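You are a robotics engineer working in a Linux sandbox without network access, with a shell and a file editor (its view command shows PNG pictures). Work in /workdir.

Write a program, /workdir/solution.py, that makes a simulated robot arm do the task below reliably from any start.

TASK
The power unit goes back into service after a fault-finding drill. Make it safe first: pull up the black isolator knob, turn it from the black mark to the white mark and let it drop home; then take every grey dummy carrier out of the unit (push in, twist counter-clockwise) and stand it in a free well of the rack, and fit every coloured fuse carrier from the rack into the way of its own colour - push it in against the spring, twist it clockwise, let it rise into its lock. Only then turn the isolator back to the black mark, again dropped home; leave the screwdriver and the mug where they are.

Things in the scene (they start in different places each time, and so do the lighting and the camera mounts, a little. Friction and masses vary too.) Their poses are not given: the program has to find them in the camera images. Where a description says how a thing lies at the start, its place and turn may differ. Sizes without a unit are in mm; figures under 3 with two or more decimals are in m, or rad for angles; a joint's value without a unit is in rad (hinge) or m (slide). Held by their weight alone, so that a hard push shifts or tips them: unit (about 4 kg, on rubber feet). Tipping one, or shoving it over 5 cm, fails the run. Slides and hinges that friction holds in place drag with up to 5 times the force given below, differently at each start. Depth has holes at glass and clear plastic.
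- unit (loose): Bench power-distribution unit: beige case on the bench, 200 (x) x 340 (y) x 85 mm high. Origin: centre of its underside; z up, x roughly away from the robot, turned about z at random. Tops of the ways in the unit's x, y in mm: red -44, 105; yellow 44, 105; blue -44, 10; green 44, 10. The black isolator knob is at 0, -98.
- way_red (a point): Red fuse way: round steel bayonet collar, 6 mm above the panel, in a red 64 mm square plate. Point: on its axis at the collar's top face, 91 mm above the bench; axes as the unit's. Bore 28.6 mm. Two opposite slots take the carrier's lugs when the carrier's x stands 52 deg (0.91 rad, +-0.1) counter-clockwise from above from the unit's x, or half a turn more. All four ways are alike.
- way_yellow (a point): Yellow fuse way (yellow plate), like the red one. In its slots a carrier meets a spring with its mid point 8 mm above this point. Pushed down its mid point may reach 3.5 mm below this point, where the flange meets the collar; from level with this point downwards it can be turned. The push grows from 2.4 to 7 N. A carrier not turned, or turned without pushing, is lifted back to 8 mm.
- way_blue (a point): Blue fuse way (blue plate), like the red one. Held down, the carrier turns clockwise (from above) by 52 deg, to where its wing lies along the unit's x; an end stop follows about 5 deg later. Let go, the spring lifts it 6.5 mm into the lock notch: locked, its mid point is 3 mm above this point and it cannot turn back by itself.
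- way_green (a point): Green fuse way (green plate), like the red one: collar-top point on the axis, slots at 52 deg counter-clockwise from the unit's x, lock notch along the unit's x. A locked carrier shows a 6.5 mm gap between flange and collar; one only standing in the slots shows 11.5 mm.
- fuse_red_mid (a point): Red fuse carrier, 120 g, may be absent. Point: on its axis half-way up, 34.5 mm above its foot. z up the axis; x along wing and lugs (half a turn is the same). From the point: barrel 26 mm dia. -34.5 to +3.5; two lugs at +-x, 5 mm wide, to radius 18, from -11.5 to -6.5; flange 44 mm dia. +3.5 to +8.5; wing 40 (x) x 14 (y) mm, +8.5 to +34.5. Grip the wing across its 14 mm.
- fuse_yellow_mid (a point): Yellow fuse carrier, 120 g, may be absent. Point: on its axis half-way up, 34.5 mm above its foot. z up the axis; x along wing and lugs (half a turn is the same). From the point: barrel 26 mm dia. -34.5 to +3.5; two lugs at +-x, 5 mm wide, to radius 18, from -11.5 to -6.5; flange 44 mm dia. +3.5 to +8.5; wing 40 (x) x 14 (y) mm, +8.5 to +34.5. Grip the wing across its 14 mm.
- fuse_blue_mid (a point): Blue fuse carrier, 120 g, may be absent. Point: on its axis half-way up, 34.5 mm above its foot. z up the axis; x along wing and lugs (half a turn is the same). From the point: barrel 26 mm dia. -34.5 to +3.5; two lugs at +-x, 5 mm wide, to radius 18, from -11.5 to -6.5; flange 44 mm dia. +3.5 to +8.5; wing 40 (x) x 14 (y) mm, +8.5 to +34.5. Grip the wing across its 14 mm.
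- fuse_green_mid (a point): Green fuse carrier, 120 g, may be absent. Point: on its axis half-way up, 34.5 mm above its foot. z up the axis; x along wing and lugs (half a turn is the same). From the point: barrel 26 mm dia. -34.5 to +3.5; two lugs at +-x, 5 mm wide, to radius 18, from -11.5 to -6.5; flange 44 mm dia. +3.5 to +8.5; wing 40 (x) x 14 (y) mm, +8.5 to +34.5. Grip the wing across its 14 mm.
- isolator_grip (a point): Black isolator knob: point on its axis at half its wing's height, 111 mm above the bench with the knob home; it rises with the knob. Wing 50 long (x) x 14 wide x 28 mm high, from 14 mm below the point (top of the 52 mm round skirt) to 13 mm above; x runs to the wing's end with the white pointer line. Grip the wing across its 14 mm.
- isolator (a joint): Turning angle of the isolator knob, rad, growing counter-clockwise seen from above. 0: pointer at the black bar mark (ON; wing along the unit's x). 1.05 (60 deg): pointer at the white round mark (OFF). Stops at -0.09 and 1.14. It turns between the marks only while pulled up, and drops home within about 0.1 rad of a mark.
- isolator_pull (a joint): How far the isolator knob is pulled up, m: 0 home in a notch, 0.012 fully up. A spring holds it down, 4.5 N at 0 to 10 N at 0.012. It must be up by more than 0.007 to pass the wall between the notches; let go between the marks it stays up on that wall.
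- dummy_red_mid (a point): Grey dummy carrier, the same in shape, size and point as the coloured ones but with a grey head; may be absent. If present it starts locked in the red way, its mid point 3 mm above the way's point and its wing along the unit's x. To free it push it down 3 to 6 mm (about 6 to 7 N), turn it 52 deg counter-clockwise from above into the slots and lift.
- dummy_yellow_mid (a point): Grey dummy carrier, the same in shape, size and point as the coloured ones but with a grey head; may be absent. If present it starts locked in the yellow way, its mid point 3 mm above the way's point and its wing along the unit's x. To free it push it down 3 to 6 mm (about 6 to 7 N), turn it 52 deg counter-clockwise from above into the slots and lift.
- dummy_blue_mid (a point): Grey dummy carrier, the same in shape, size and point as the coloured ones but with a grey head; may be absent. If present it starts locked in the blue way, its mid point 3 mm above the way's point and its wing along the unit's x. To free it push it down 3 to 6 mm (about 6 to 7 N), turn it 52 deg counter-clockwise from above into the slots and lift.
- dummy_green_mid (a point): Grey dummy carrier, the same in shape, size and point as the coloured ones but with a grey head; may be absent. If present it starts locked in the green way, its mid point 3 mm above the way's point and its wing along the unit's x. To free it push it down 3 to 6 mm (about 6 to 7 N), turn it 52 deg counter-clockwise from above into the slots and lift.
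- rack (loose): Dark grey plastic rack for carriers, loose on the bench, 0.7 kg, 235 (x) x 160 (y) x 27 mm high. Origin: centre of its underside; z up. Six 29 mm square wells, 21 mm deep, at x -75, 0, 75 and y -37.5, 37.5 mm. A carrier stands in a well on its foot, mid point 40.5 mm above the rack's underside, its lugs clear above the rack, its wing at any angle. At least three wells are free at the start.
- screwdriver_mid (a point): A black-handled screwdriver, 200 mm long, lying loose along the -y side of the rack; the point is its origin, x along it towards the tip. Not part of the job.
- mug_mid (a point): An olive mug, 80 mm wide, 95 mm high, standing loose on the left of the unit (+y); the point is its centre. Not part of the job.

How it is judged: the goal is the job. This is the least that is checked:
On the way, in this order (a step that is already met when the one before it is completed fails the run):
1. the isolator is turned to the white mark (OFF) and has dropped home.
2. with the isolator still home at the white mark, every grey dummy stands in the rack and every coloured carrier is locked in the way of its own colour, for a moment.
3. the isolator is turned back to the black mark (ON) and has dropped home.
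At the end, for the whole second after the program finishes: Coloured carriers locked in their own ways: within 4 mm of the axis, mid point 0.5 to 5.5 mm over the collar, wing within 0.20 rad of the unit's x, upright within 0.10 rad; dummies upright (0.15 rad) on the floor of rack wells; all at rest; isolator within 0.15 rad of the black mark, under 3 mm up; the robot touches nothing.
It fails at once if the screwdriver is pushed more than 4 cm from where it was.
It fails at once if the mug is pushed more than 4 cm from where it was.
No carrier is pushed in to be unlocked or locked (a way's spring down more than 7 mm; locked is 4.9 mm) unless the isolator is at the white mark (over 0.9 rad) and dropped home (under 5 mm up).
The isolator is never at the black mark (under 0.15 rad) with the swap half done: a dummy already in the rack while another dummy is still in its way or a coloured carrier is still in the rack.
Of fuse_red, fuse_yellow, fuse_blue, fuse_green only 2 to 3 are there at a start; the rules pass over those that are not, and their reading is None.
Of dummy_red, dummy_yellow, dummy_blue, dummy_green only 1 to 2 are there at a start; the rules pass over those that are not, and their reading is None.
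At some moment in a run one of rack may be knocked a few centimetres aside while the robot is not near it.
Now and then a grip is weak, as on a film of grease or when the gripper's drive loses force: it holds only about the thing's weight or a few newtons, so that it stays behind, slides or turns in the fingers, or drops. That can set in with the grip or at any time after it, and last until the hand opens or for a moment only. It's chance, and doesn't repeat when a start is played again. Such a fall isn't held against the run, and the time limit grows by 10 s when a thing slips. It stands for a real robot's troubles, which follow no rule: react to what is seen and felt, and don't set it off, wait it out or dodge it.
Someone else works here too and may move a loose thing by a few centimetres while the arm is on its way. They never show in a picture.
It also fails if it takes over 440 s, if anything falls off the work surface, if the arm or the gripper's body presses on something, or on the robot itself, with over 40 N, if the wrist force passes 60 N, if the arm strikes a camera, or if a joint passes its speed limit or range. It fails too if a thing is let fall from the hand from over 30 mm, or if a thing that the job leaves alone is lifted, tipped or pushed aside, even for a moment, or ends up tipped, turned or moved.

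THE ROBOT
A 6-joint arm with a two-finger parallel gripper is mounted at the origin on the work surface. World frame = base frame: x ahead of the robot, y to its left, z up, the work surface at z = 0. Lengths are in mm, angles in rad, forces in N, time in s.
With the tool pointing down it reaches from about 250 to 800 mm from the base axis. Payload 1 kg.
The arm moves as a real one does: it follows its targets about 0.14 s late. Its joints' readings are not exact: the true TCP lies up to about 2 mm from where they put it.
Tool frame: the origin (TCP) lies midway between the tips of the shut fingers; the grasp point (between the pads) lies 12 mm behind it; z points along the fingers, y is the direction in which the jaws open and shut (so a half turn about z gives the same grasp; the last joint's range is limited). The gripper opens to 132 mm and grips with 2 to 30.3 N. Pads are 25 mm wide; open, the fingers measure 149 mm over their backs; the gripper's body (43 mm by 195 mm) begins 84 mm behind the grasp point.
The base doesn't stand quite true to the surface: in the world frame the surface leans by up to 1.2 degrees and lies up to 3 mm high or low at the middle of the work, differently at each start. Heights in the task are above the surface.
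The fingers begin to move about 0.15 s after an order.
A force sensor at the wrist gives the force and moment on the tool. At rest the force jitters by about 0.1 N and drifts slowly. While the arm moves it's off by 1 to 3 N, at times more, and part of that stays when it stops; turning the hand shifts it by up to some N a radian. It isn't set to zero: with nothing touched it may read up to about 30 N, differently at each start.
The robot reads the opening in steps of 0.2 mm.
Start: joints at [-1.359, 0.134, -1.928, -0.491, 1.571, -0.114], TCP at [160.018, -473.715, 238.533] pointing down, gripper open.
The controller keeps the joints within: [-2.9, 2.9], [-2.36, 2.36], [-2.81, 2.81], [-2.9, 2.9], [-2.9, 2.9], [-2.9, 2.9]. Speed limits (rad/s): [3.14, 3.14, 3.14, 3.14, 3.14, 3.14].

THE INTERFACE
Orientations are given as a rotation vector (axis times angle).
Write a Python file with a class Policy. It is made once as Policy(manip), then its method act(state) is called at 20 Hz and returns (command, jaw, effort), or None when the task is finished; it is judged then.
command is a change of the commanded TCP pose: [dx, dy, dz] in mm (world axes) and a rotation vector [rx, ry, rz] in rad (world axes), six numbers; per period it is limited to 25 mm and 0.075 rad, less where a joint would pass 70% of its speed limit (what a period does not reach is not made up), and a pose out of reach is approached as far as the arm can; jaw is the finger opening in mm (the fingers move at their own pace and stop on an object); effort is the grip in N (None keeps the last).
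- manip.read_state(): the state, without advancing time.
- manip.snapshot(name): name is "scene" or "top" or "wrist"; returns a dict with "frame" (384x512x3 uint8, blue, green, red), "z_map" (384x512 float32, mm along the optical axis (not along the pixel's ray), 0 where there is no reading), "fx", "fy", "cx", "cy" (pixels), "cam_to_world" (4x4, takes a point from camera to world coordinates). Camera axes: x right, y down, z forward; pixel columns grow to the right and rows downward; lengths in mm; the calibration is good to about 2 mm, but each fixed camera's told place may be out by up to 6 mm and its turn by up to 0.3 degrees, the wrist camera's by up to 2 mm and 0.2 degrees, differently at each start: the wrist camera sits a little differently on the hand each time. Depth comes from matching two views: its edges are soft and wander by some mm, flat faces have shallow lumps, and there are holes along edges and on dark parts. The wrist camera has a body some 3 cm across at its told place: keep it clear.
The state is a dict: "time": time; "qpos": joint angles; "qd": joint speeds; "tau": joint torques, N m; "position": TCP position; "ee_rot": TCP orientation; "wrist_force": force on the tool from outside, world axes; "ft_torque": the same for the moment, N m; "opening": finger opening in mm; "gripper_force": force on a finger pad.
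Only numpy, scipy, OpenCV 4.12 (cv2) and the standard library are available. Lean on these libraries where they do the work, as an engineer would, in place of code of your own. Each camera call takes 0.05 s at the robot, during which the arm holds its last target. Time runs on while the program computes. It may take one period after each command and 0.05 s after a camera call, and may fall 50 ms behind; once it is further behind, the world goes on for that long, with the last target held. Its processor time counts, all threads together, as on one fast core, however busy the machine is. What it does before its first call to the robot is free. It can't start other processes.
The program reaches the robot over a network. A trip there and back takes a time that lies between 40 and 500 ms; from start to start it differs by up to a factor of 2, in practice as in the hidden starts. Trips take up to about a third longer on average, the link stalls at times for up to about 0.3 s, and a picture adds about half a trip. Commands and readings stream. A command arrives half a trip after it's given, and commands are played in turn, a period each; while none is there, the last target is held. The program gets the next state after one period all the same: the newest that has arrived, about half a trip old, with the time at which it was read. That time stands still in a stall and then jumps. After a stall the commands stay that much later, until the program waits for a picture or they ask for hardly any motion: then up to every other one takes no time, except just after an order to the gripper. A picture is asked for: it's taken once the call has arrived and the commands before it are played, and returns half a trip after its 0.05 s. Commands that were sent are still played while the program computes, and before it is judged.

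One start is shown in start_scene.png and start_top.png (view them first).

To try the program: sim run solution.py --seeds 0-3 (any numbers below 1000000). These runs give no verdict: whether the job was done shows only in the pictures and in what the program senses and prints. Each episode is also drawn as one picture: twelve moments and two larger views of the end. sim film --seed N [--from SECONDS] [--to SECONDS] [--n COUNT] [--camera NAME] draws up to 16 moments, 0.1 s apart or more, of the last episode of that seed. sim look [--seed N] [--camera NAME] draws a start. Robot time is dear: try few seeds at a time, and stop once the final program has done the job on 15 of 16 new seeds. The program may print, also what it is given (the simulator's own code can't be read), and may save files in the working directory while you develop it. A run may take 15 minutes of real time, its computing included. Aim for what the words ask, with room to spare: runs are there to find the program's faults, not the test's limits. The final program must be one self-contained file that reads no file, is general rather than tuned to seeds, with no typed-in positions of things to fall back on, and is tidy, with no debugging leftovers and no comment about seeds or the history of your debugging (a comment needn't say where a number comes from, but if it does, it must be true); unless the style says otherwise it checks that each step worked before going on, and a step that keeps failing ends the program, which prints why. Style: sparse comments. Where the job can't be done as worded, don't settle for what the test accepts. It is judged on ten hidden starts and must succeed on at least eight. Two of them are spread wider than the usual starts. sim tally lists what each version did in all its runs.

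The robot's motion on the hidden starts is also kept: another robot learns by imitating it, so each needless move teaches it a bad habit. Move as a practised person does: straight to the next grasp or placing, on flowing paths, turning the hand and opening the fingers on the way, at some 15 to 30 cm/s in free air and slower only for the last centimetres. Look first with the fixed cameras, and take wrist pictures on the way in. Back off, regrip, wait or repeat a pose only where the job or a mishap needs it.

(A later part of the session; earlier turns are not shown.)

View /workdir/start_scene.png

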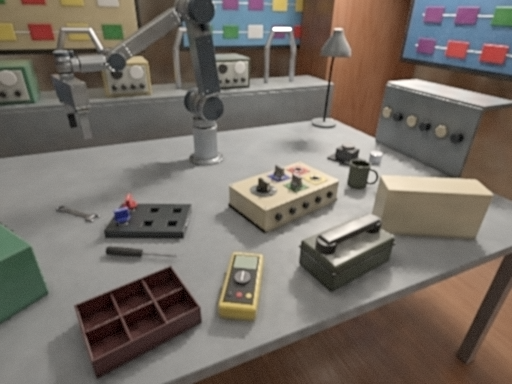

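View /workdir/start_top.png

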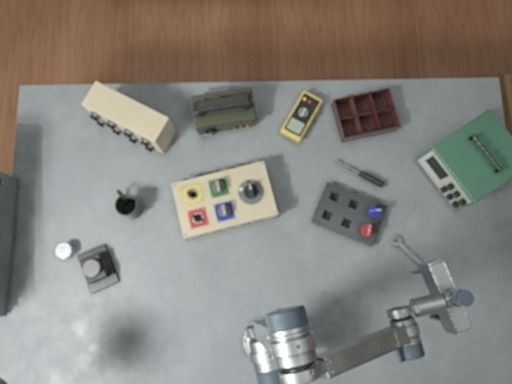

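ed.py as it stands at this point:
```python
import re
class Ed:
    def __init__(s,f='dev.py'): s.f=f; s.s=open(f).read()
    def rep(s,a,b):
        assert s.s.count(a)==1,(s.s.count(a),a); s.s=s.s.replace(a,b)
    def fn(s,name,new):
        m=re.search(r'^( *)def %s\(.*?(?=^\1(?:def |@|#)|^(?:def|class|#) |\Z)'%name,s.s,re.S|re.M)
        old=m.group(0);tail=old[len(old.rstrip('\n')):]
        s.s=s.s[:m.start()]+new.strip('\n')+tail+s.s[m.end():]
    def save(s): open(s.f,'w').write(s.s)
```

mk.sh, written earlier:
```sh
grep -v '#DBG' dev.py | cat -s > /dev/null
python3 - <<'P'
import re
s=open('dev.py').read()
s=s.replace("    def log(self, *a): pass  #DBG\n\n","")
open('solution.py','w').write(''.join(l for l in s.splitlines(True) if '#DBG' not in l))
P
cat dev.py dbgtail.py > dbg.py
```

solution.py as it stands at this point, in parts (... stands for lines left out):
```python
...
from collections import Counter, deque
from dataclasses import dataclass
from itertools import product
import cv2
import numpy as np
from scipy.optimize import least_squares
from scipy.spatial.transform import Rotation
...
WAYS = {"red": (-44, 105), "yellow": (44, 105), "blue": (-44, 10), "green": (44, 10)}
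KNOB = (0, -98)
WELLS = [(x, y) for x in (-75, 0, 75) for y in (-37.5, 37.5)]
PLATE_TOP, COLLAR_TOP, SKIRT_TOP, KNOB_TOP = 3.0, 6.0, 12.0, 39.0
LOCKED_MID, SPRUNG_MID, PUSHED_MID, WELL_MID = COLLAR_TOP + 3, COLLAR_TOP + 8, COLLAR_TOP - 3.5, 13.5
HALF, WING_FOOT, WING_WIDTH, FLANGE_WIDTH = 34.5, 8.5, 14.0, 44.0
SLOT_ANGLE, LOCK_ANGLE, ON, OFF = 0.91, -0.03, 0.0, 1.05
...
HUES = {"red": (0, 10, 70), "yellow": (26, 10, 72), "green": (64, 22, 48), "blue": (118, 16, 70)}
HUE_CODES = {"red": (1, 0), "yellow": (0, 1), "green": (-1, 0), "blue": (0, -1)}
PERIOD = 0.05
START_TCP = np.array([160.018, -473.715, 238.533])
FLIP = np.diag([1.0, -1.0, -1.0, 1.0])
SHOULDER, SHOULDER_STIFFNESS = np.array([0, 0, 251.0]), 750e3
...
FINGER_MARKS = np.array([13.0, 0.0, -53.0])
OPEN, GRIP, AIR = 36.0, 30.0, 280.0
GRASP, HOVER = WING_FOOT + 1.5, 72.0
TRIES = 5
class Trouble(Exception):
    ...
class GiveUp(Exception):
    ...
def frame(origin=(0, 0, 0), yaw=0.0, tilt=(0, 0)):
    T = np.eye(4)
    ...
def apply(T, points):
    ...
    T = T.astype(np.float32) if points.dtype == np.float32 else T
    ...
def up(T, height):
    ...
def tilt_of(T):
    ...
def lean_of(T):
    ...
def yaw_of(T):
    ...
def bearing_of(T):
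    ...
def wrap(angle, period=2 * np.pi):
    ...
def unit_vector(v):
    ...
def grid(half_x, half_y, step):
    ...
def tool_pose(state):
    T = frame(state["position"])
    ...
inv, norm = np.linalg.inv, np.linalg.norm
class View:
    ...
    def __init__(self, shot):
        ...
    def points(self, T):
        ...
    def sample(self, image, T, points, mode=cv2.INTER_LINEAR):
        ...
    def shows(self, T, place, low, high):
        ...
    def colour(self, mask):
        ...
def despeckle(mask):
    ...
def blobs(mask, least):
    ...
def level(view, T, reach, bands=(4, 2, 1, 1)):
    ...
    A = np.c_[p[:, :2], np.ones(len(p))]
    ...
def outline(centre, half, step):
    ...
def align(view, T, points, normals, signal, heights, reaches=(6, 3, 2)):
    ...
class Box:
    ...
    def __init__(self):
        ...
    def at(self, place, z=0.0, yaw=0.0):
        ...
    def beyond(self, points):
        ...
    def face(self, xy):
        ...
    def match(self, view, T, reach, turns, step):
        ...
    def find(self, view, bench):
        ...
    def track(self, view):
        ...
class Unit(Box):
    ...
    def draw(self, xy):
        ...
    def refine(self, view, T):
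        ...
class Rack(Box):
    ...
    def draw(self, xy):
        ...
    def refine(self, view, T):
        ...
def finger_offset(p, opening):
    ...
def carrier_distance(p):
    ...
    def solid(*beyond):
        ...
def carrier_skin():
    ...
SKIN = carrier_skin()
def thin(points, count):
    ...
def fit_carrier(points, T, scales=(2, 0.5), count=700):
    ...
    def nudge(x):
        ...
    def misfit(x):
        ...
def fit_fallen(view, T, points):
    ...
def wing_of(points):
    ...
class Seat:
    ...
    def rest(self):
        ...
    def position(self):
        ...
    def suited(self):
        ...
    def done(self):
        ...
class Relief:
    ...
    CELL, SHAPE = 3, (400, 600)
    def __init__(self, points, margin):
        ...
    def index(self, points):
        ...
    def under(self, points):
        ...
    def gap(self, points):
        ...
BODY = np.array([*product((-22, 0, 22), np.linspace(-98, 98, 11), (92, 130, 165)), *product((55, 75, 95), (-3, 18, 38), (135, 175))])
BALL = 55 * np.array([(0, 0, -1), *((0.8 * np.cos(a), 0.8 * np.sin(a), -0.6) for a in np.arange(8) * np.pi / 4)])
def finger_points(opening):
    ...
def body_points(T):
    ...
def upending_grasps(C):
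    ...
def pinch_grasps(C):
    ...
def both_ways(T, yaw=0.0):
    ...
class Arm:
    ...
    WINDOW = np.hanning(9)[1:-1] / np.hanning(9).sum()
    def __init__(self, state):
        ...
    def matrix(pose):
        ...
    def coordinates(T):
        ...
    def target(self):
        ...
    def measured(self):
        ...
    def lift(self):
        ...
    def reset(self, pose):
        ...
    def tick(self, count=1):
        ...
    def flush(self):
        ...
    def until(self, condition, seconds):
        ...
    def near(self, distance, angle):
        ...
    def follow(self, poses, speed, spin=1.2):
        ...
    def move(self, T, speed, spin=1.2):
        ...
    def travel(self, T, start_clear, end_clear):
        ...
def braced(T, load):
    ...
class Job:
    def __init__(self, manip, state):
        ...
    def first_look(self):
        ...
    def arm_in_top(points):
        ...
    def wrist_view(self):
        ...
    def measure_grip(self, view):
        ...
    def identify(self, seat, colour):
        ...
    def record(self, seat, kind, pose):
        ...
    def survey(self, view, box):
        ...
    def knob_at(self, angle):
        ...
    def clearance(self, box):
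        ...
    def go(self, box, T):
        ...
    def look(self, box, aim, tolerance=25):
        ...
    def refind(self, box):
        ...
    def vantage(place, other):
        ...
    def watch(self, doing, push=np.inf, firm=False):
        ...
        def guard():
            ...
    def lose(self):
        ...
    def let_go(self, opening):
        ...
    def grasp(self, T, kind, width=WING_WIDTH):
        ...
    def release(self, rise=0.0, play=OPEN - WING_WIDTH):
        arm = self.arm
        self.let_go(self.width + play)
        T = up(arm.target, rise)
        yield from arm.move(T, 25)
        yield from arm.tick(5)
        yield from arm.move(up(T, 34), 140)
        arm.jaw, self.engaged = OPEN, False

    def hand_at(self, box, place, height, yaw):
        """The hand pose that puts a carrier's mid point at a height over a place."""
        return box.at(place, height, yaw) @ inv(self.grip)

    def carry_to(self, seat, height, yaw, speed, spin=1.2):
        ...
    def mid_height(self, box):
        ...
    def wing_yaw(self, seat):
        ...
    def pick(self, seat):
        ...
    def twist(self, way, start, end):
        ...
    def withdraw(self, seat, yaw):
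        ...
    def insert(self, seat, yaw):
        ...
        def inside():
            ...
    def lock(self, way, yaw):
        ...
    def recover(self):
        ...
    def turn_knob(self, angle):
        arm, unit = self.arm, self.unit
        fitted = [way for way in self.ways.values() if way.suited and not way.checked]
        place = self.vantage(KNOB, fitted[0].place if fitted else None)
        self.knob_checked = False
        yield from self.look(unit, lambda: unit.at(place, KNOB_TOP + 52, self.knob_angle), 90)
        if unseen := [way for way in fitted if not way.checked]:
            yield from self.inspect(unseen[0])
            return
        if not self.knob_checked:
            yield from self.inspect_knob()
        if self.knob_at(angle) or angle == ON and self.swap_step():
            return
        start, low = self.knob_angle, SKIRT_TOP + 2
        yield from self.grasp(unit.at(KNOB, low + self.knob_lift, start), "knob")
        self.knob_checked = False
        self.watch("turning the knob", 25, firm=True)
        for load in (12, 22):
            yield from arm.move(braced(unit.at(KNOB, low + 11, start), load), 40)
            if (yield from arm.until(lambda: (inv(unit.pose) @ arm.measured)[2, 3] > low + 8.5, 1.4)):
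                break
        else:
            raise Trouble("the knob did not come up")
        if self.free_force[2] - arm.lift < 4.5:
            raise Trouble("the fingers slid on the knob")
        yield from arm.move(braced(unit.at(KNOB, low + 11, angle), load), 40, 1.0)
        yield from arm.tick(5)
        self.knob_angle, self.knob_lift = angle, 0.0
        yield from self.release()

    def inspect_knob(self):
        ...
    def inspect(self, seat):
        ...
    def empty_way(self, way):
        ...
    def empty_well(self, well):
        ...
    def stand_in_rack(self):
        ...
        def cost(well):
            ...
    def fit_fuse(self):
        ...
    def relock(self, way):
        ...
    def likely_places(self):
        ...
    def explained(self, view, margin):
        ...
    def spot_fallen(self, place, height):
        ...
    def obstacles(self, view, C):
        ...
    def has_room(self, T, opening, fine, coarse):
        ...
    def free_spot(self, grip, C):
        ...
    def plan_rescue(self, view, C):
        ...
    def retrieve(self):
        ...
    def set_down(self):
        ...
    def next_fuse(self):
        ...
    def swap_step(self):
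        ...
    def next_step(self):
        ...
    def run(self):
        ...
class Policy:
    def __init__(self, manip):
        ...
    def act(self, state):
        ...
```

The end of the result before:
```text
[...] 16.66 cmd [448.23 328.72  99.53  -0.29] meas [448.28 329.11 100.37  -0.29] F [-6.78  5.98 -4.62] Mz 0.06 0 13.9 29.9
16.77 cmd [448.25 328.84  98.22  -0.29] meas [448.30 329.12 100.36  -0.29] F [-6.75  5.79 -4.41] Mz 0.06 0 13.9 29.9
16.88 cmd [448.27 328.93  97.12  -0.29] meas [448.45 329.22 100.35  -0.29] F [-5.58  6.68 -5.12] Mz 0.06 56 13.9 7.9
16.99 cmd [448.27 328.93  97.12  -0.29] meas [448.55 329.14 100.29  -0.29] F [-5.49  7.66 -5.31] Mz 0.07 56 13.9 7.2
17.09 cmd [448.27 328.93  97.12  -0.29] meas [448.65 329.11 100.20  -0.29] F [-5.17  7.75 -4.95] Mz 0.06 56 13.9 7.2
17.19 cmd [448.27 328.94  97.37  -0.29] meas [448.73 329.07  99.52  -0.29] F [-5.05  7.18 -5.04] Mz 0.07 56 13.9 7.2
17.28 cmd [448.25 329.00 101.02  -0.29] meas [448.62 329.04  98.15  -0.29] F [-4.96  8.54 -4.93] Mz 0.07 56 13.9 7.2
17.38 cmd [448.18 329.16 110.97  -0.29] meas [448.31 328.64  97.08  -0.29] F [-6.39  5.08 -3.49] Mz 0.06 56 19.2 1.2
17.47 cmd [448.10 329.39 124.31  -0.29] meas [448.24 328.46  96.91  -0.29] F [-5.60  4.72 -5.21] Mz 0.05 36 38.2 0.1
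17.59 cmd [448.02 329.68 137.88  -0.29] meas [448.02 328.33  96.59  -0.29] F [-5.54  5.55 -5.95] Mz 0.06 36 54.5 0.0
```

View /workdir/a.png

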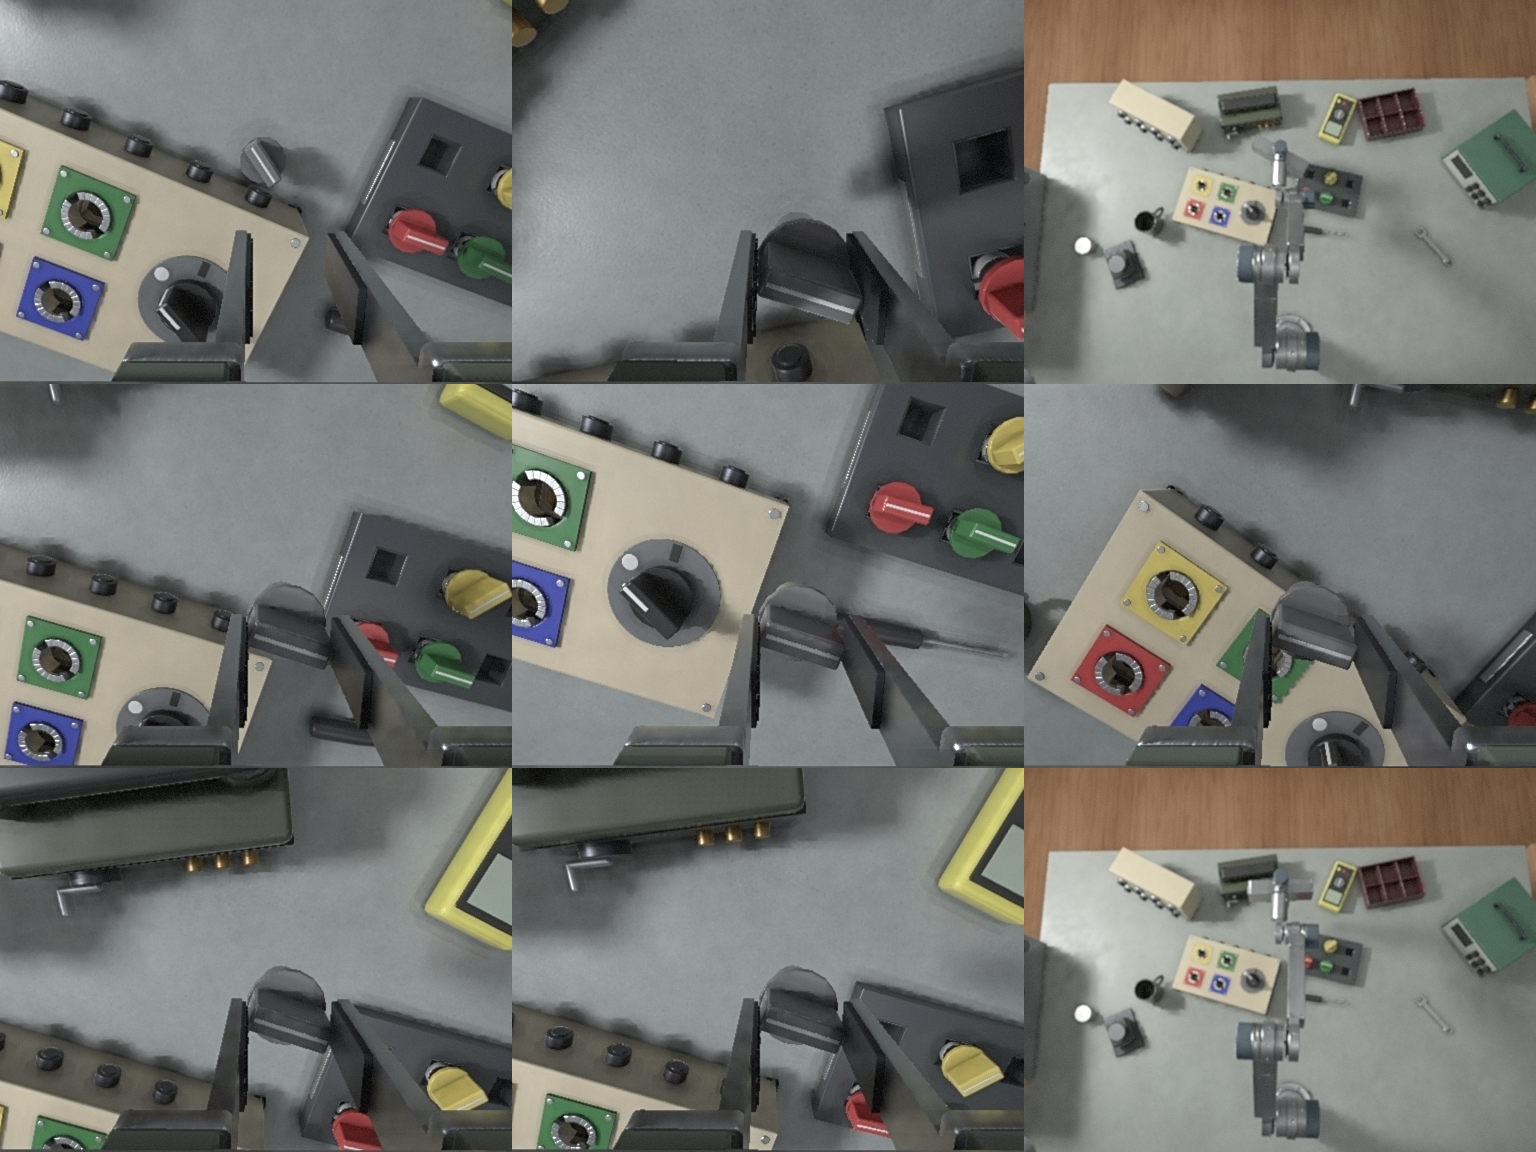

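```bash
cd /workdir; python3 - <<'E'
from ed import Ed
e=Ed()
e.rep('''        yield from arm.move(up(T, 34), 140)
        arm.jaw, self.engaged = OPEN, False
''','''        yield from arm.move(up(T, 34), 140)
        if arm.jaw > OPEN:
            # Wide fingers must be clear of the carrier before they narrow again.
            yield from arm.move(up(T, 60), 140)
            yield from arm.tick(3)
        arm.jaw, self.engaged = OPEN, False
''')
e.rep("arm.lift < 4.5","arm.lift < 5.5")
e.save()
E
sh mk.sh; grep -h pull data/*.txt | awk '{printf "%.1f/%s ",$3,$4}'; wc -l solution.py; sed -n '/^class Job/,$p' solution.py | head -330
```

```bash
cd /workdir; sed -n '/^class Job/,$p' solution.py | tail -n +331
```

```text
7.5/12 8.9/12 7.8/12 8.3/12 10.3/12 10.0/12 8.7/12 9.6/12 8.7/12 8.5/12 8.2/12 7.6/12 9.5/12 9.3/12 9.1/12 7.7/12 9.2/12 9.3/12 8.0/12 10.0/12 8.6/12 8.9/12 1269 solution.py
class Job:
    def __init__(self, manip, state):
        self.manip, self.arm = manip, Arm(state)
        self.unit, self.rack = Unit(), Rack()
        self.ways = {colour: Seat(self.unit, place, colour) for colour, place in WAYS.items()}
        self.wells = [Seat(self.rack, place) for place in WELLS]
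        self.seats = [*self.ways.values(), *self.wells]
        self.knob_angle, self.knob_lift, self.knob_checked = ON, 0.0, False
        self.held, self.grip, self.width = None, frame((0, 0, -GRASP)), WING_WIDTH
        self.box, self.engaged = None, False
        self.lost, self.lost_at, self.things = [], None, None
        self.top, self.bench, self.clutter, self.top_shift = None, None, None, None
        self.mount, self.offsets, self.free_force = None, [], None

    # Seeing

    def first_look(self):
        self.top = view = View(self.manip.snapshot("top"))
        self.mount = inv(tool_pose(self.arm.state)) @ self.manip.snapshot("wrist")["cam_to_world"]
        self.bench = level(view, frame((450, 0, 0)), (350, 600), (15, 8, 5, 5))
        if self.bench is None or not (self.unit.find(view, self.bench) and self.rack.find(view, self.bench)):
            raise GiveUp("the unit or the rack is not in the top picture")
        points = {box: view.points(box.pose) for box in (self.unit, self.rack)}
        p = view.points(self.bench)
        others = (self.unit.beyond(points[self.unit]) > 15) & (self.rack.beyond(points[self.rack]) > 15)
        # Flat things hardly show in depth, but their outlines do.
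        outlines = cv2.morphologyEx(cv2.cvtColor(view.bgr, cv2.COLOR_BGR2GRAY), cv2.MORPH_GRADIENT, np.ones((3, 3))) > 28
        things = others & ~self.arm_in_top(p) & (despeckle(p[..., 2] > 12) | outlines & (p[..., 2] > -12))
        self.clutter = np.maximum(p[things], (-np.inf, -np.inf, 10))
        for seat in self.seats:
            p = points[seat.box]
            mask = (abs(p[..., 2] - 39) < 21) & (np.hypot(p[..., 0] - seat.place[0], p[..., 1] - seat.place[1]) < 26)
            if mask.sum() > 15:
                wing = p[mask & (p[..., 2] > np.percentile(p[mask, 2], 95) - 12)] * (1, 1, 0)
                seat.kind = "grey" if seat.colour else view.colour(mask)
                seat.pose = seat.rest @ frame(yaw=0 if seat.colour else wing_of(wing)[1])

    @staticmethod
    def arm_in_top(points):
        return cv2.dilate(despeckle(points[..., 2] > 220).astype(np.uint8), np.ones((11, 11))) > 0

    def wrist_view(self):
        """Take a wrist picture; the open fingers in it correct the camera's told place."""
        arm = self.arm
        yield from arm.flush()
        view = View(self.manip.snapshot("wrist"))
        arm.state = self.manip.read_state()
        view.tool = view.pose @ inv(self.mount)
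        p = apply(self.mount, view.local)
        if not self.held and abs(arm.state["opening"] - OPEN) < 1 and len(self.offsets) < 5:
            if (offset := finger_offset(p, arm.state["opening"])) is not None:
                self.offsets.append(offset)
        shift = -np.median(self.offsets, axis=0) if self.offsets else np.zeros(3)
        view.pose = view.tool @ frame(shift) @ self.mount
        hand = (p[..., 2] < 5) | (norm(p, axis=-1) < (58 if self.held else 0))
        view.hand = cv2.dilate(hand.astype(np.uint8), np.ones((7, 7))) > 0
        if not (yield from arm.until(lambda: arm.near(12, 0.06), 1.5)):
            arm.reset(arm.coordinates(arm.measured))
            raise Trouble("the arm did not reach its pose")
        self.free_force = arm.state["wrist_force"]
        if self.held:
            self.measure_grip(view)
        return view

    def measure_grip(self, view):
        """The held carrier's pose in the hand."""
        p = view.points(view.tool @ FLIP).reshape(-1, 3)
        p = p[(abs(p) < 55).all(1)]
        p = p[(abs(p[:, 1]) < self.width / 2 - 2) | (p[:, 0] > 16) | (p[:, 2] < -4)]
        p = p[carrier_distance(apply(inv(self.grip), p)) < 20]
        if len(p) < 300 or self.arm.state["opening"] < self.width - 4:
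            raise Trouble("the carrier is not in the hand")
        grip, share = fit_carrier(p, self.grip, count=1500)
        if share < 0.75 and (grip := fit_fallen(view, view.tool @ FLIP, p)) is None:
            raise Trouble("the carrier's pose in the hand is unclear")
        # On a wing the pads fix all but the sliding and pitching between them.
        self.grip = frame((grip[0, 3], 0, grip[2, 3]), 0, (0, tilt_of(grip)[1])) if self.width == WING_WIDTH else grip

    def identify(self, seat, colour):
        """Which carrier stands in a seat; its history counts for more than its looks."""
        if seat.kind and (not seat.guessed or seat.colour or colour == "grey"):
            return seat.kind
        return self.lost[0] if self.lost and not seat.kind and colour not in self.lost else colour

    def record(self, seat, kind, pose):
        if kind != seat.kind:
            if seat.kind and not seat.guessed:
                self.lost.append(seat.kind)
                self.lost_at = seat.position
            if kind in self.lost:
                self.lost.remove(kind)
        seat.kind, seat.pose, seat.checked, seat.guessed = kind, pose, True, False

    def survey(self, view, box):
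        """Locate a box in a wrist picture and read its seats and knob. Returns whether it showed."""
        before = box.pose
        if not box.track(view):
            return False
        if self.top_shift is None:
            shift = box.pose[:3, 3] - before[:3, 3]
            self.top_shift = shift if norm(shift[:2]) < 18 else shift * (0, 0, 1)
            self.bench = frame(self.top_shift) @ self.bench
            self.rack.pose = frame(self.top_shift) @ self.rack.pose
        p = view.points(box.pose)
        raised = (p[..., 2] > 10) & (p[..., 2] < 80) & ~view.hand
        p = p[raised]
        for seat in self.seats:
            mid = seat.rest[2, 3]
            if seat.box is not box or not view.shows(box.pose, seat.place, mid + WING_FOOT, mid + HALF):
                continue
            near = norm(p[:, :2] - seat.place, axis=1) < 27
            if near.sum() < 200:
                self.record(seat, None, None)
                continue
            top, yaw = wing_of(p[near])
            pose, share = fit_carrier(p[near], frame(top - (0, 0, HALF), yaw))
            foot = apply(pose, (0, 0, -HALF))
            if share > 0.7 and norm(foot[:2] - seat.place) < 6 and foot[2] < box.rim - 3 and lean_of(pose) < 0.3:
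                mask = raised.copy()
                mask[raised] = near
                self.record(seat, self.identify(seat, view.colour(mask)), pose)
            else:
                seat.checked = False
        if box is self.unit and view.shows(box.pose, KNOB, SKIRT_TOP, KNOB_TOP):
            near = norm(p[:, :2] - KNOB, axis=1) < 30
            if near.sum() > 300:
                top, yaw = wing_of(p[near])
                if norm(top[:2] - KNOB) < 6 and abs(top[2] - KNOB_TOP - 6) < 9:
                    self.knob_angle, self.knob_lift = 0.5 + wrap(yaw - 0.5, np.pi), top[2] - KNOB_TOP
                    self.knob_checked = True
        return True

    def knob_at(self, angle):
        return abs(self.knob_angle - angle) < 0.13 and self.knob_lift < 2

    def clearance(self, box):
        """The height at which the hand and its load pass over everything on a box, or on the bench."""
        load = HALF + GRASP if self.held else 0
        return (box or self.unit).pose[2, 3] + WELL_MID + HALF + 18 + load + (0 if box else 20)

    def go(self, box, T):
        self.engaged = False
        yield from self.arm.travel(T, self.clearance(self.box), self.clearance(box))
        self.box = box

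    def look(self, box, aim, tolerance=25):
        """Go to the hand pose aim() over a box and take a picture there; follow if the box has moved."""
        for _ in range(3):
            target = aim()
            yield from self.go(box, target)
            view = yield from self.wrist_view()
            if not self.survey(view, box):
                yield from self.refind(box)
            elif norm(aim()[:2, 3] - target[:2, 3]) < tolerance:
                return
        raise Trouble(f"the {box.name} could not be located")

    def refind(self, box):
        yield from self.go(box, box.at((0, 0), 210, self.arm.goal[3] - yaw_of(box.pose)))
        view = yield from self.wrist_view()
        if not self.survey(view, box):
            view = View(self.manip.snapshot("top"))
            view.pose[:3, 3] += 0 if self.top_shift is None else self.top_shift
            before = box.pose
            if box.find(view, self.bench) and abs(wrap(yaw_of(box.pose) - yaw_of(before))) > np.pi / 2:
                box.pose = box.pose @ frame(yaw=np.pi) if box is self.rack else before

    @staticmethod
    def vantage(place, other):
        """Where to look down at a place so that another one shows too."""
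        if other is None:
            return place
        line = np.subtract(other, place)
        return place + line * max(0, 1 - 110 / norm(line))

    # Handling

    def watch(self, doing, push=np.inf, firm=False):
        """Stop the step if the hand is loaded too much or its grip gives way."""
        arm = self.arm
        force, moment = self.free_force, arm.state["ft_torque"][2]

        def guard():
            state = arm.state
            if self.held and state["opening"] < self.width - 4:
                raise Trouble(f"the grip was lost while {doing}")
            if firm and (state["opening"] > self.width + 1.7 or state["gripper_force"] < GRIP / 3):
                raise Trouble(f"the grip gave way while {doing}")
            load = state["wrist_force"] - force
            if abs(load[2]) > push or norm(load) > 35 or firm and abs(state["ft_torque"][2] - moment) > 0.6:
                raise Trouble(f"the hand met resistance while {doing}")
        arm.guard = guard

    def lose(self):
        """Note that the carrier has left the hand; right over an empty seat it is first sought there."""
        hand = self.arm.measured
        seat = min(self.seats, key=lambda s: norm(s.position[:2] - hand[:2, 3]))
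        if not seat.kind and norm(seat.position[:2] - hand[:2, 3]) < 12:
            seat.kind, seat.checked, seat.guessed = self.held, False, False
            seat.pose = up(seat.rest, 5) @ frame(yaw=yaw_of(inv(seat.box.pose) @ hand))
        else:
            self.lost.append(self.held)
            self.lost_at = hand[:3, 3]
        self.let_go(OPEN)

    def let_go(self, opening):
        self.arm.jaw, self.arm.guard = opening, None
        self.held, self.grip, self.width = None, frame((0, 0, -GRASP)), WING_WIDTH

    def grasp(self, T, kind, width=WING_WIDTH):
        arm = self.arm
        self.watch("reaching down", 12)
        yield from arm.move(up(T, 36), 180)
        yield from arm.move(up(T, 10), 100)
        yield from arm.move(T, 45)
        yield from arm.tick(3)
        arm.jaw, arm.guard, self.engaged = 0, None, True
        closed = yield from arm.until(lambda: arm.state["gripper_force"] > GRIP / 2 and arm.state["opening"] < width + 6, 1.6)
        tolerance = 1.2 if width == WING_WIDTH else 6
        if not (closed and (yield from arm.until(lambda: abs(arm.state["opening"] - width) < tolerance, 0.5))):
            raise Trouble("the fingers did not get a firm grip")
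        self.held, self.grip = kind, frame((0, 0, -GRASP))
        self.width = width if width == WING_WIDTH else arm.state["opening"]

    def release(self, rise=0.0, play=OPEN - WING_WIDTH):
        arm = self.arm
        self.let_go(self.width + play)
        T = up(arm.target, rise)
        yield from arm.move(T, 25)
        yield from arm.tick(5)
        yield from arm.move(up(T, 34), 140)
        if arm.jaw > OPEN:
            # Wide fingers must be clear of the carrier before they narrow again.
            yield from arm.move(up(T, 60), 140)
            yield from arm.tick(3)
        arm.jaw, self.engaged = OPEN, False

    def hand_at(self, box, place, height, yaw):
        """The hand pose that puts a carrier's mid point at a height over a place."""
        return box.at(place, height, yaw) @ inv(self.grip)

    def carry_to(self, seat, height, yaw, speed, spin=1.2):
        yield from self.arm.move(self.hand_at(seat.box, seat.place, height, yaw), speed, spin)

    def mid_height(self, box):
        return (inv(box.pose) @ self.arm.measured @ self.grip)[2, 3]

    def wing_yaw(self, seat):
        """Of the two ways round to grip a wing, the one that needs the least turning."""
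        yaw = yaw_of(seat.pose)
        if seat.colour:
            return 0.45 + wrap(yaw - 0.45, np.pi)
        base, bearing = yaw_of(self.rack.pose), bearing_of(self.rack.at(seat.place))
        options = bearing + wrap(base + yaw + np.array([0, np.pi]) - bearing)
        cost = abs(options - self.arm.goal[3]) + abs(options - yaw_of(self.unit.pose) - SLOT_ANGLE)
        cost += 0.2 * abs(options - bearing) + 10 * (abs(options - bearing) > 2.5)
        return options[cost.argmin()] - base

    def pick(self, seat):
        """Grip the carrier in a seat. Returns its pose, or None if the picture calls for another step."""
        kind, yaw, box = seat.kind, self.wing_yaw(seat), seat.box
        place = self.vantage(seat.place, KNOB if seat.colour and not self.knob_checked else None)
        seat.checked = False
        yield from self.look(box, lambda: self.hand_at(box, place, seat.rest[2, 3] + HOVER, yaw), 90)
        if not seat.checked:
            yield from self.inspect(seat)
        if seat.colour and not self.knob_checked:
            yield from self.inspect_knob()
        if seat.kind != kind or seat.done or seat.colour and not self.knob_at(OFF):
            return None
        pose = frame(seat.pose[:3, 3], self.wing_yaw(seat), tilt_of(seat.pose) if lean_of(seat.pose) > 0.035 else (0, 0))
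        yield from self.grasp(up(box.pose @ pose, GRASP), kind)
        seat.checked = False
        return pose

    def twist(self, way, start, end):
        """Push the held carrier down against the spring and turn it."""
        self.watch("turning a carrier", 25, firm=True)
        yield from self.carry_to(way, PUSHED_MID, start, 28)
        yield from self.arm.tick(6)
        yield from self.carry_to(way, PUSHED_MID, end, 28, 1.0)
        yield from self.arm.tick(4)

    def withdraw(self, seat, yaw):
        self.watch("lifting a carrier", 20, firm=True)
        yield from self.carry_to(seat, seat.box.rim + 20, yaw, 55)
        yield from self.carry_to(seat, seat.box.rim + HALF + 5, yaw, 120)
        seat.kind, seat.pose, seat.checked, self.engaged = None, None, True, False
        self.watch("carrying")

    def insert(self, seat, yaw):
        """Bring the held carrier's foot into an empty seat."""
        arm, box = self.arm, seat.box
        entry = box.rim + HALF
        yield from self.look(box, lambda: self.hand_at(box, seat.place, entry + 35, yaw), 10)
        if seat.kind:
            return False
        self.watch("lowering a carrier", 10)
        yield from self.carry_to(seat, entry + 16, yaw, 80)
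        yield from self.carry_to(seat, entry + 4, yaw, 40)

        # Readings come late, so the target stays close to the rim until the foot is felt to have passed it.
        def inside():
            return self.mid_height(box) < entry - 2.5
        lead = np.clip(28 * (seat.position[:2] ** 2).sum() / SHOULDER_STIFFNESS, 5, 11)
        for height in np.arange(entry + 3.2, entry - lead, -0.8):
            yield from self.carry_to(seat, height, yaw, 20)
            if inside():
                break
        if not (yield from arm.until(inside, 1.5)):
            raise Trouble("the carrier did not enter its seat")
        seat.kind, seat.pose, seat.checked, seat.guessed = self.held, seat.rest @ frame(yaw=yaw), False, False
        self.engaged = True
        self.watch("lowering a carrier", 14)
        return True

    def lock(self, way, yaw):
        yield from self.twist(way, yaw, LOCK_ANGLE)
        way.pose = way.rest
        yield from self.release(4)

    def recover(self):
        """Take the load off the hand and let go of anything that is in a seat."""
        arm = self.arm
        arm.guard = None
        if norm(arm.goal[:3] - arm.sent[:3]) < 25:
            arm.reset(arm.sent)
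        if self.engaged:
            # Opened this wide, the fingers clear the wing however far it has been left behind.
            yield from self.release(play=42)
```

```text
        elif self.held and arm.state["opening"] < self.width - 4:
            self.lose()
        elif self.held:
            self.watch("carrying")

    # Steps

    def turn_knob(self, angle):
        arm, unit = self.arm, self.unit
        fitted = [way for way in self.ways.values() if way.suited and not way.checked]
        place = self.vantage(KNOB, fitted[0].place if fitted else None)
        self.knob_checked = False
        yield from self.look(unit, lambda: unit.at(place, KNOB_TOP + 52, self.knob_angle), 90)
        if unseen := [way for way in fitted if not way.checked]:
            yield from self.inspect(unseen[0])
            return
        if not self.knob_checked:
            yield from self.inspect_knob()
        if self.knob_at(angle) or angle == ON and self.swap_step():
            return
        start, low = self.knob_angle, SKIRT_TOP + 2
        yield from self.grasp(unit.at(KNOB, low + self.knob_lift, start), "knob")
        self.knob_checked = False
        self.watch("turning the knob", 25, firm=True)
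        for load in (12, 22):
            yield from arm.move(braced(unit.at(KNOB, low + 11, start), load), 40)
            if (yield from arm.until(lambda: (inv(unit.pose) @ arm.measured)[2, 3] > low + 8.5, 1.4)):
                break
        else:
            raise Trouble("the knob did not come up")
        if self.free_force[2] - arm.lift < 5.5:
            raise Trouble("the fingers slid on the knob")
        yield from arm.move(braced(unit.at(KNOB, low + 11, angle), load), 40, 1.0)
        yield from arm.tick(5)
        self.knob_angle, self.knob_lift = angle, 0.0
        yield from self.release()

    def inspect_knob(self):
        yaw = self.arm.goal[3] - yaw_of(self.unit.pose)
        yield from self.look(self.unit, lambda: self.unit.at(KNOB, KNOB_TOP + 55, yaw))
        if not self.knob_checked:
            raise Trouble("the knob could not be read")

    def inspect(self, seat):
        yaw = self.wing_yaw(seat)
        yield from self.look(seat.box, lambda: self.hand_at(seat.box, seat.place, seat.rest[2, 3] + HOVER + 20, yaw))
        if not seat.checked:
            self.record(seat, None, None)
            raise Trouble("a carrier is not standing in its seat")

    def empty_way(self, way):
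        if (pose := (yield from self.pick(way))) is None:
            return
        yaw = yaw_of(pose)
        if pose[2, 3] < SPRUNG_MID - 2:
            yield from self.twist(way, yaw, SLOT_ANGLE)
            yaw = SLOT_ANGLE
            yield from self.carry_to(way, SPRUNG_MID, yaw, 30)
            if not (yield from self.arm.until(lambda: self.arm.near(20, 0.04), 1.5)):
                raise Trouble("the carrier did not turn")
        yield from self.withdraw(way, yaw)

    def empty_well(self, well):
        if (pose := (yield from self.pick(well))) is None:
            return
        yield from self.withdraw(well, yaw_of(pose))

    def stand_in_rack(self):
        arm, following = self.arm, self.next_fuse()
        ends = (arm.goal[:3], following.position if following else arm.goal[:3])
        yaw = self.wing_yaw(following) if following else arm.goal[3] - yaw_of(self.rack.pose)

        def cost(well):
            # The camera sees little of the rack behind the hand.
            behind = max(0, np.dot(well.place, (np.cos(yaw), np.sin(yaw))) - 30)
            return sum(norm(well.position - p) for p in ends) + 5 * behind
        well = min((w for w in self.wells if not w.kind), key=cost)
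        if not (yield from self.insert(well, yaw)):
            return
        yield from self.carry_to(well, WELL_MID, yaw, 35)
        yield from arm.tick(3)
        if not (yield from arm.until(lambda: self.mid_height(self.rack) < WELL_MID + 4, 1.5)):
            raise Trouble("the carrier did not reach the floor of its well")
        well.checked = True
        yield from self.release()

    def fit_fuse(self):
        way = self.ways[self.held]
        if not (yield from self.insert(way, SLOT_ANGLE)):
            return
        yield from self.carry_to(way, SPRUNG_MID, SLOT_ANGLE, 45)
        if self.grip[2, 3] < -GRASP - 2 or lean_of(self.grip) > 0.15:
            # It has slid in the fingers and would slide back under the push, so it is gripped afresh.
            way.pose = frame((*way.place, SPRUNG_MID), SLOT_ANGLE)
            yield from self.arm.tick(4)
            yield from self.release()
        else:
            yield from self.lock(way, SLOT_ANGLE)

    def relock(self, way):
        if (pose := (yield from self.pick(way))) is None:
            return
        yaw = yaw_of(pose)
        if pose[2, 3] > SPRUNG_MID - 2:
            self.watch("turning a carrier", 25, firm=True)
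            yaw = SLOT_ANGLE
            yield from self.carry_to(way, pose[2, 3], yaw, 28, 1.0)
        yield from self.lock(way, yaw)

    # Fallen carriers

    def likely_places(self):
        """Where to look for a fallen carrier: what is new in the top picture, then round where it was lost."""
        view = View(self.manip.snapshot("top"))
        view.pose[:3, 3] += self.top_shift
        p = view.points(self.bench)
        new = (self.top.local[..., 2] - view.local[..., 2] > 14) & (p[..., 2] > 14) & ~self.arm_in_top(p)
        new &= ~self.explained(view, 14)
        spots = [apply(self.bench, p[blob].mean(0)) for blob in blobs(new, 25)]
        spots = sorted((s for s in spots if 220 < norm(s[:2]) < 780), key=lambda s: norm(s[:2] - self.lost_at[:2]))
        ring = [self.lost_at + (x, y, 0) for x, y in ((0, 0), (-130, 0), (0, 200), (130, 0), (0, -200))]
        return [s[:2] for s in spots[:2] + ring]

    def explained(self, view, margin):
        """The pixels that belong to the boxes, the knob and the carriers in their seats."""
        mask = np.zeros(view.local.shape[:2], bool)
        for box in (self.unit, self.rack):
            p = view.points(box.pose)
            mask |= (box.beyond(p) < margin) & (p[..., 2] < box.rim + margin)
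            for place in (s.place for s in self.seats if s.box is box and s.kind):
                mask |= (norm(p[..., :2] - place, axis=-1) < 21 + margin) & (p[..., 2] < 55)
            if box is self.unit:
                mask |= (norm(p[..., :2] - KNOB, axis=-1) < 24 + margin) & (p[..., 2] < KNOB_TOP + margin)
        return mask

    def spot_fallen(self, place, height):
        """Look down at a place. Returns the picture, and the kind and pose of a loose carrier in it."""
        bearing = np.arctan2(place[1], place[0])
        stand = np.clip(norm(place) - 25, 300, 700) * unit_vector(place)
        yield from self.go(None, frame((*stand, height), bearing))
        view = yield from self.wrist_view()
        for box in (self.unit, self.rack):
            self.survey(view, box)
        here = self.bench @ frame(apply(inv(self.bench), (*place, 0)) * (1, 1, 0))
        if (local := level(view, here, (250, 250))) is not None and norm(local[:3, 3] - here[:3, 3]) < 8:
            self.bench = local @ inv(here) @ self.bench
        p = view.points(self.bench)
        loose = (p[..., 2] > 7) & (p[..., 2] < 180) & ~view.hand & ~self.explained(view, 4)
        clutter = Relief(self.clutter, 6).under(p)
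        loose &= (clutter == 0) | (p[..., 2] > clutter + 6)
        pixel = (np.nanmedian(view.local[..., 2]) / view.focal[0]) ** 2
        for blob in sorted(blobs(loose, 450 / pixel), key=np.sum, reverse=True)[:4] if self.lost else ():
            if (pose := fit_fallen(view, self.bench, p[blob])) is not None:
                return view, view.colour(blob), self.bench @ pose
        return view, None, None

    def obstacles(self, view, C):
        """Bench-frame points of what the picture shows besides a carrier, and of everything else known."""
        p = view.points(self.bench)
        steep = cv2.morphologyEx(np.nan_to_num(p[..., 2]), cv2.MORPH_GRADIENT, np.ones((3, 3))) > 12
        seen = p[despeckle((p[..., 2] > 3) & (p[..., 2] < 220)) & ~view.hand & ~steep]
        seen = seen[carrier_distance(apply(inv(C) @ self.bench, seen)) > 5]
        tops = [apply(box.pose, grid(*box.half, 2.5).reshape(-1, 3)) for box in (self.unit, self.rack)]
        wings = [apply(s.box.pose @ s.pose, SKIN) for s in self.seats if s.kind]
        knob = apply(self.unit.at(KNOB, KNOB_TOP), grid(22, 22, 4).reshape(-1, 3))
        close = np.vstack([seen, apply(inv(self.bench), np.vstack(tops))])
        return close, np.vstack([close, self.clutter, apply(inv(self.bench), np.vstack([knob, *wings]))])

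    def has_room(self, T, opening, fine, coarse):
        if fine.gap(apply(inv(self.bench) @ T, finger_points(opening))) < 1:
            return False
        body = body_points(T)
        return body is not None and coarse.gap(apply(inv(self.bench), body)) > 4

    def free_spot(self, grip, C):
        """The nearest clear place to stand a carrier, or to lay it if the grip rules that out, as its pose there."""
        upright, now = lean_of(grip) < 1.15, inv(self.bench) @ C
        cells = grid(330, 570, 30).reshape(-1, 3)
        cells = cells[Relief(self.things, 60 if upright else 80).under(cells) < 8]
        x, y = apply(self.bench, cells)[:, :2].T
        cells = cells[(x > 150) & (abs(np.hypot(x, y) - 480) < 150)]
        attitude = frame(yaw=yaw_of(now), tilt=(0, 0) if upright else tilt_of(now))
        height = HALF if upright else 1 - apply(attitude, SKIN)[:, 2].min()
        options = product(cells, np.arange(-3, 3.1, 0.5))
        bare, wide = Relief(np.empty((0, 3)), 0), Relief(self.things, 25)
        for cell, turn in sorted(options, key=lambda o: norm(o[0][:2] - now[:2, 3]) + 80 * abs(o[1]))[:600]:
            pose = self.bench @ frame((*cell[:2], height), turn) @ attitude
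            if self.has_room(pose @ inv(grip), 70, wide, wide):
                if any(self.has_room(T, 50, bare, wide) for T in both_ways(next(upending_grasps(pose))[0])):
                    return pose
        return None

    def plan_rescue(self, view, C):
        """A grasp with room round it, the width that it closes on and the fingers' opening."""
        close, self.things = self.obstacles(view, C)
        coarse = Relief(self.things, 12)
        for grasps, (play, margin) in product((upending_grasps, pinch_grasps), ((18, 6), (9, 3))):
            fine = Relief(close, margin)
            for grasp, width in grasps(C):
                for T in both_ways(grasp, self.arm.goal[3]):
                    if all(self.has_room(up(T, back), width + play, fine, coarse) for back in (0, 20, 40, 60)):
                        if width == WING_WIDTH or self.free_spot(inv(T) @ C, C) is not None:
                            return T, width, width + play
        raise Trouble("there is no room to grip the fallen carrier")

    def retrieve(self):
        """Find a fallen carrier and pick it up, by the wing if that can be reached."""
        arm, C = self.arm, None
        yield from arm.flush()
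        for place in self.likely_places():
            view, kind, C = yield from self.spot_fallen(place, self.unit.pose[2, 3] + 110)
            if C is not None or not self.lost:
                break
        if C is not None and (norm(C[:2, 3] - arm.goal[:2]) > 70 or not view.shows(frame(C[:3, 3]), (0, 0), -10, 10)):
            view, kind, C = yield from self.spot_fallen(C[:2, 3], self.unit.pose[2, 3] + 110)
        if not self.lost:
            return
        if C is None:
            raise Trouble("the fallen carrier was not found")
        kind = kind if kind in self.lost else self.lost[0]
        self.lost_at = C[:3, 3]
        T, width, arm.jaw = self.plan_rescue(view, C)
        yield from self.go(None, up(T, 60))
        yield from arm.flush()
        yield from self.grasp(T, kind, width)
        self.lost.remove(kind)
        self.engaged = False
        if width != WING_WIDTH:
            self.grip = inv(T) @ C
        self.watch("lifting a fallen carrier")
        yield from arm.move(up(T, 25) if width == WING_WIDTH else frame((0, 0, 20)) @ T, 80)

    def set_down(self):
        arm = self.arm
        if (spot := self.free_spot(self.grip, arm.target @ self.grip)) is None:
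            raise GiveUp("there is no free place to set a carrier down")
        # Marked as taken, so that a second try goes elsewhere.
        self.things = np.vstack([self.things, apply(inv(self.bench), spot[:3, 3])])
        yield from self.go(None, frame((0, 0, 35)) @ spot @ inv(self.grip))
        view = yield from self.wrist_view()
        under = spot[:3, 3] - self.bench[:3, 2] * apply(inv(self.bench), spot[:3, 3])[2]
        floor = level(view, frame(under, 0, tilt_of(self.bench)), (120, 120))
        if floor is not None:
            spot = frame(floor[:3, 3] - under) @ spot
        # The wing's turn about the carrier's axis does not matter here.
        held = arm.target @ self.grip
        turn = Rotation.align_vectors([spot[:3, 2]], [held[:3, 2]])[0].as_matrix()
        spot[:3, :3] = turn @ held[:3, :3]
        T = spot @ inv(self.grip)
        self.watch("setting a carrier down", 12)
        yield from arm.move(frame((0, 0, 8)) @ T, 60)
        yield from arm.move(T, 20)
        yield from arm.until(lambda: arm.near(1.5, 0.03), 1.5)
        self.lost.append(self.held)
        self.lost_at = spot[:3, 3]
        yield from self.release()

    # The plan

    def next_fuse(self):
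        ready = [w for w in self.wells if w.kind in self.ways and not self.ways[w.kind].kind]
        return max(ready, key=lambda w: WAYS[w.kind][1], default=None)

    def swap_step(self):
        """The next step of the swap and its arguments, or None when it is complete."""
        if self.held and self.width != WING_WIDTH:
            return (self.set_down,)
        if self.held:
            return (self.fit_fuse,) if self.held in self.ways and not self.ways[self.held].kind else (self.stand_in_rack,)
        if self.lost:
            return (self.retrieve,)
        for seat in self.seats:
            if seat.suited and not seat.done:
                return (self.relock if seat.colour else self.empty_well), seat
        wrong, fuse = [w for w in self.ways.values() if w.kind not in (None, w.colour)], self.next_fuse()
        if wrong and (self.box is self.unit or not fuse):
            waiting = [w.kind for w in self.wells]
            return self.empty_way, min(wrong, key=lambda w: (w.colour not in waiting, w.place[1]))
        return (self.empty_well, fuse) if fuse else None

    def next_step(self):
        step = self.swap_step()
        if step:
            return step if self.held or self.knob_at(OFF) else (self.turn_knob, OFF)
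        for well in self.wells:
            if well.kind and not well.checked:
                return self.inspect, well
        if not self.knob_at(ON):
            return self.turn_knob, ON
        return None if self.knob_checked else (self.inspect_knob,)

    def run(self):
        tries, failures = Counter(), Counter()
        try:
            self.first_look()
            self.arm.jaw = OPEN
            while step := self.next_step():
                key = (*step, self.held, *self.lost)
                tries[key] += 1
                if tries[key] > 2 * TRIES:
                    raise GiveUp(f"the step {step[0].__name__} does not have its effect")
                try:
                    yield from step[0](*step[1:])
                except Trouble as trouble:
                    print(f"{self.arm.state['time']:.1f} s: {trouble}")
                    yield from self.recover()
                    failures[key] += 1
                    if failures[key] == TRIES:
                        raise GiveUp(f"the step {step[0].__name__} keeps failing: {trouble}") from None
            print("Done: the carriers are swapped and the isolator is on.")
        except GiveUp as reason:
            print(f"Stopped: {reason}.")
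            yield from self.arm.flush()


class Policy:
    def __init__(self, manip):
        self.manip, self.job, self.steps = manip, None, None

    def act(self, state):
        if self.job is None:
            self.job = Job(self.manip, state)
            self.steps = self.job.run()
        self.job.arm.state = state
        return next(self.steps, None)
```

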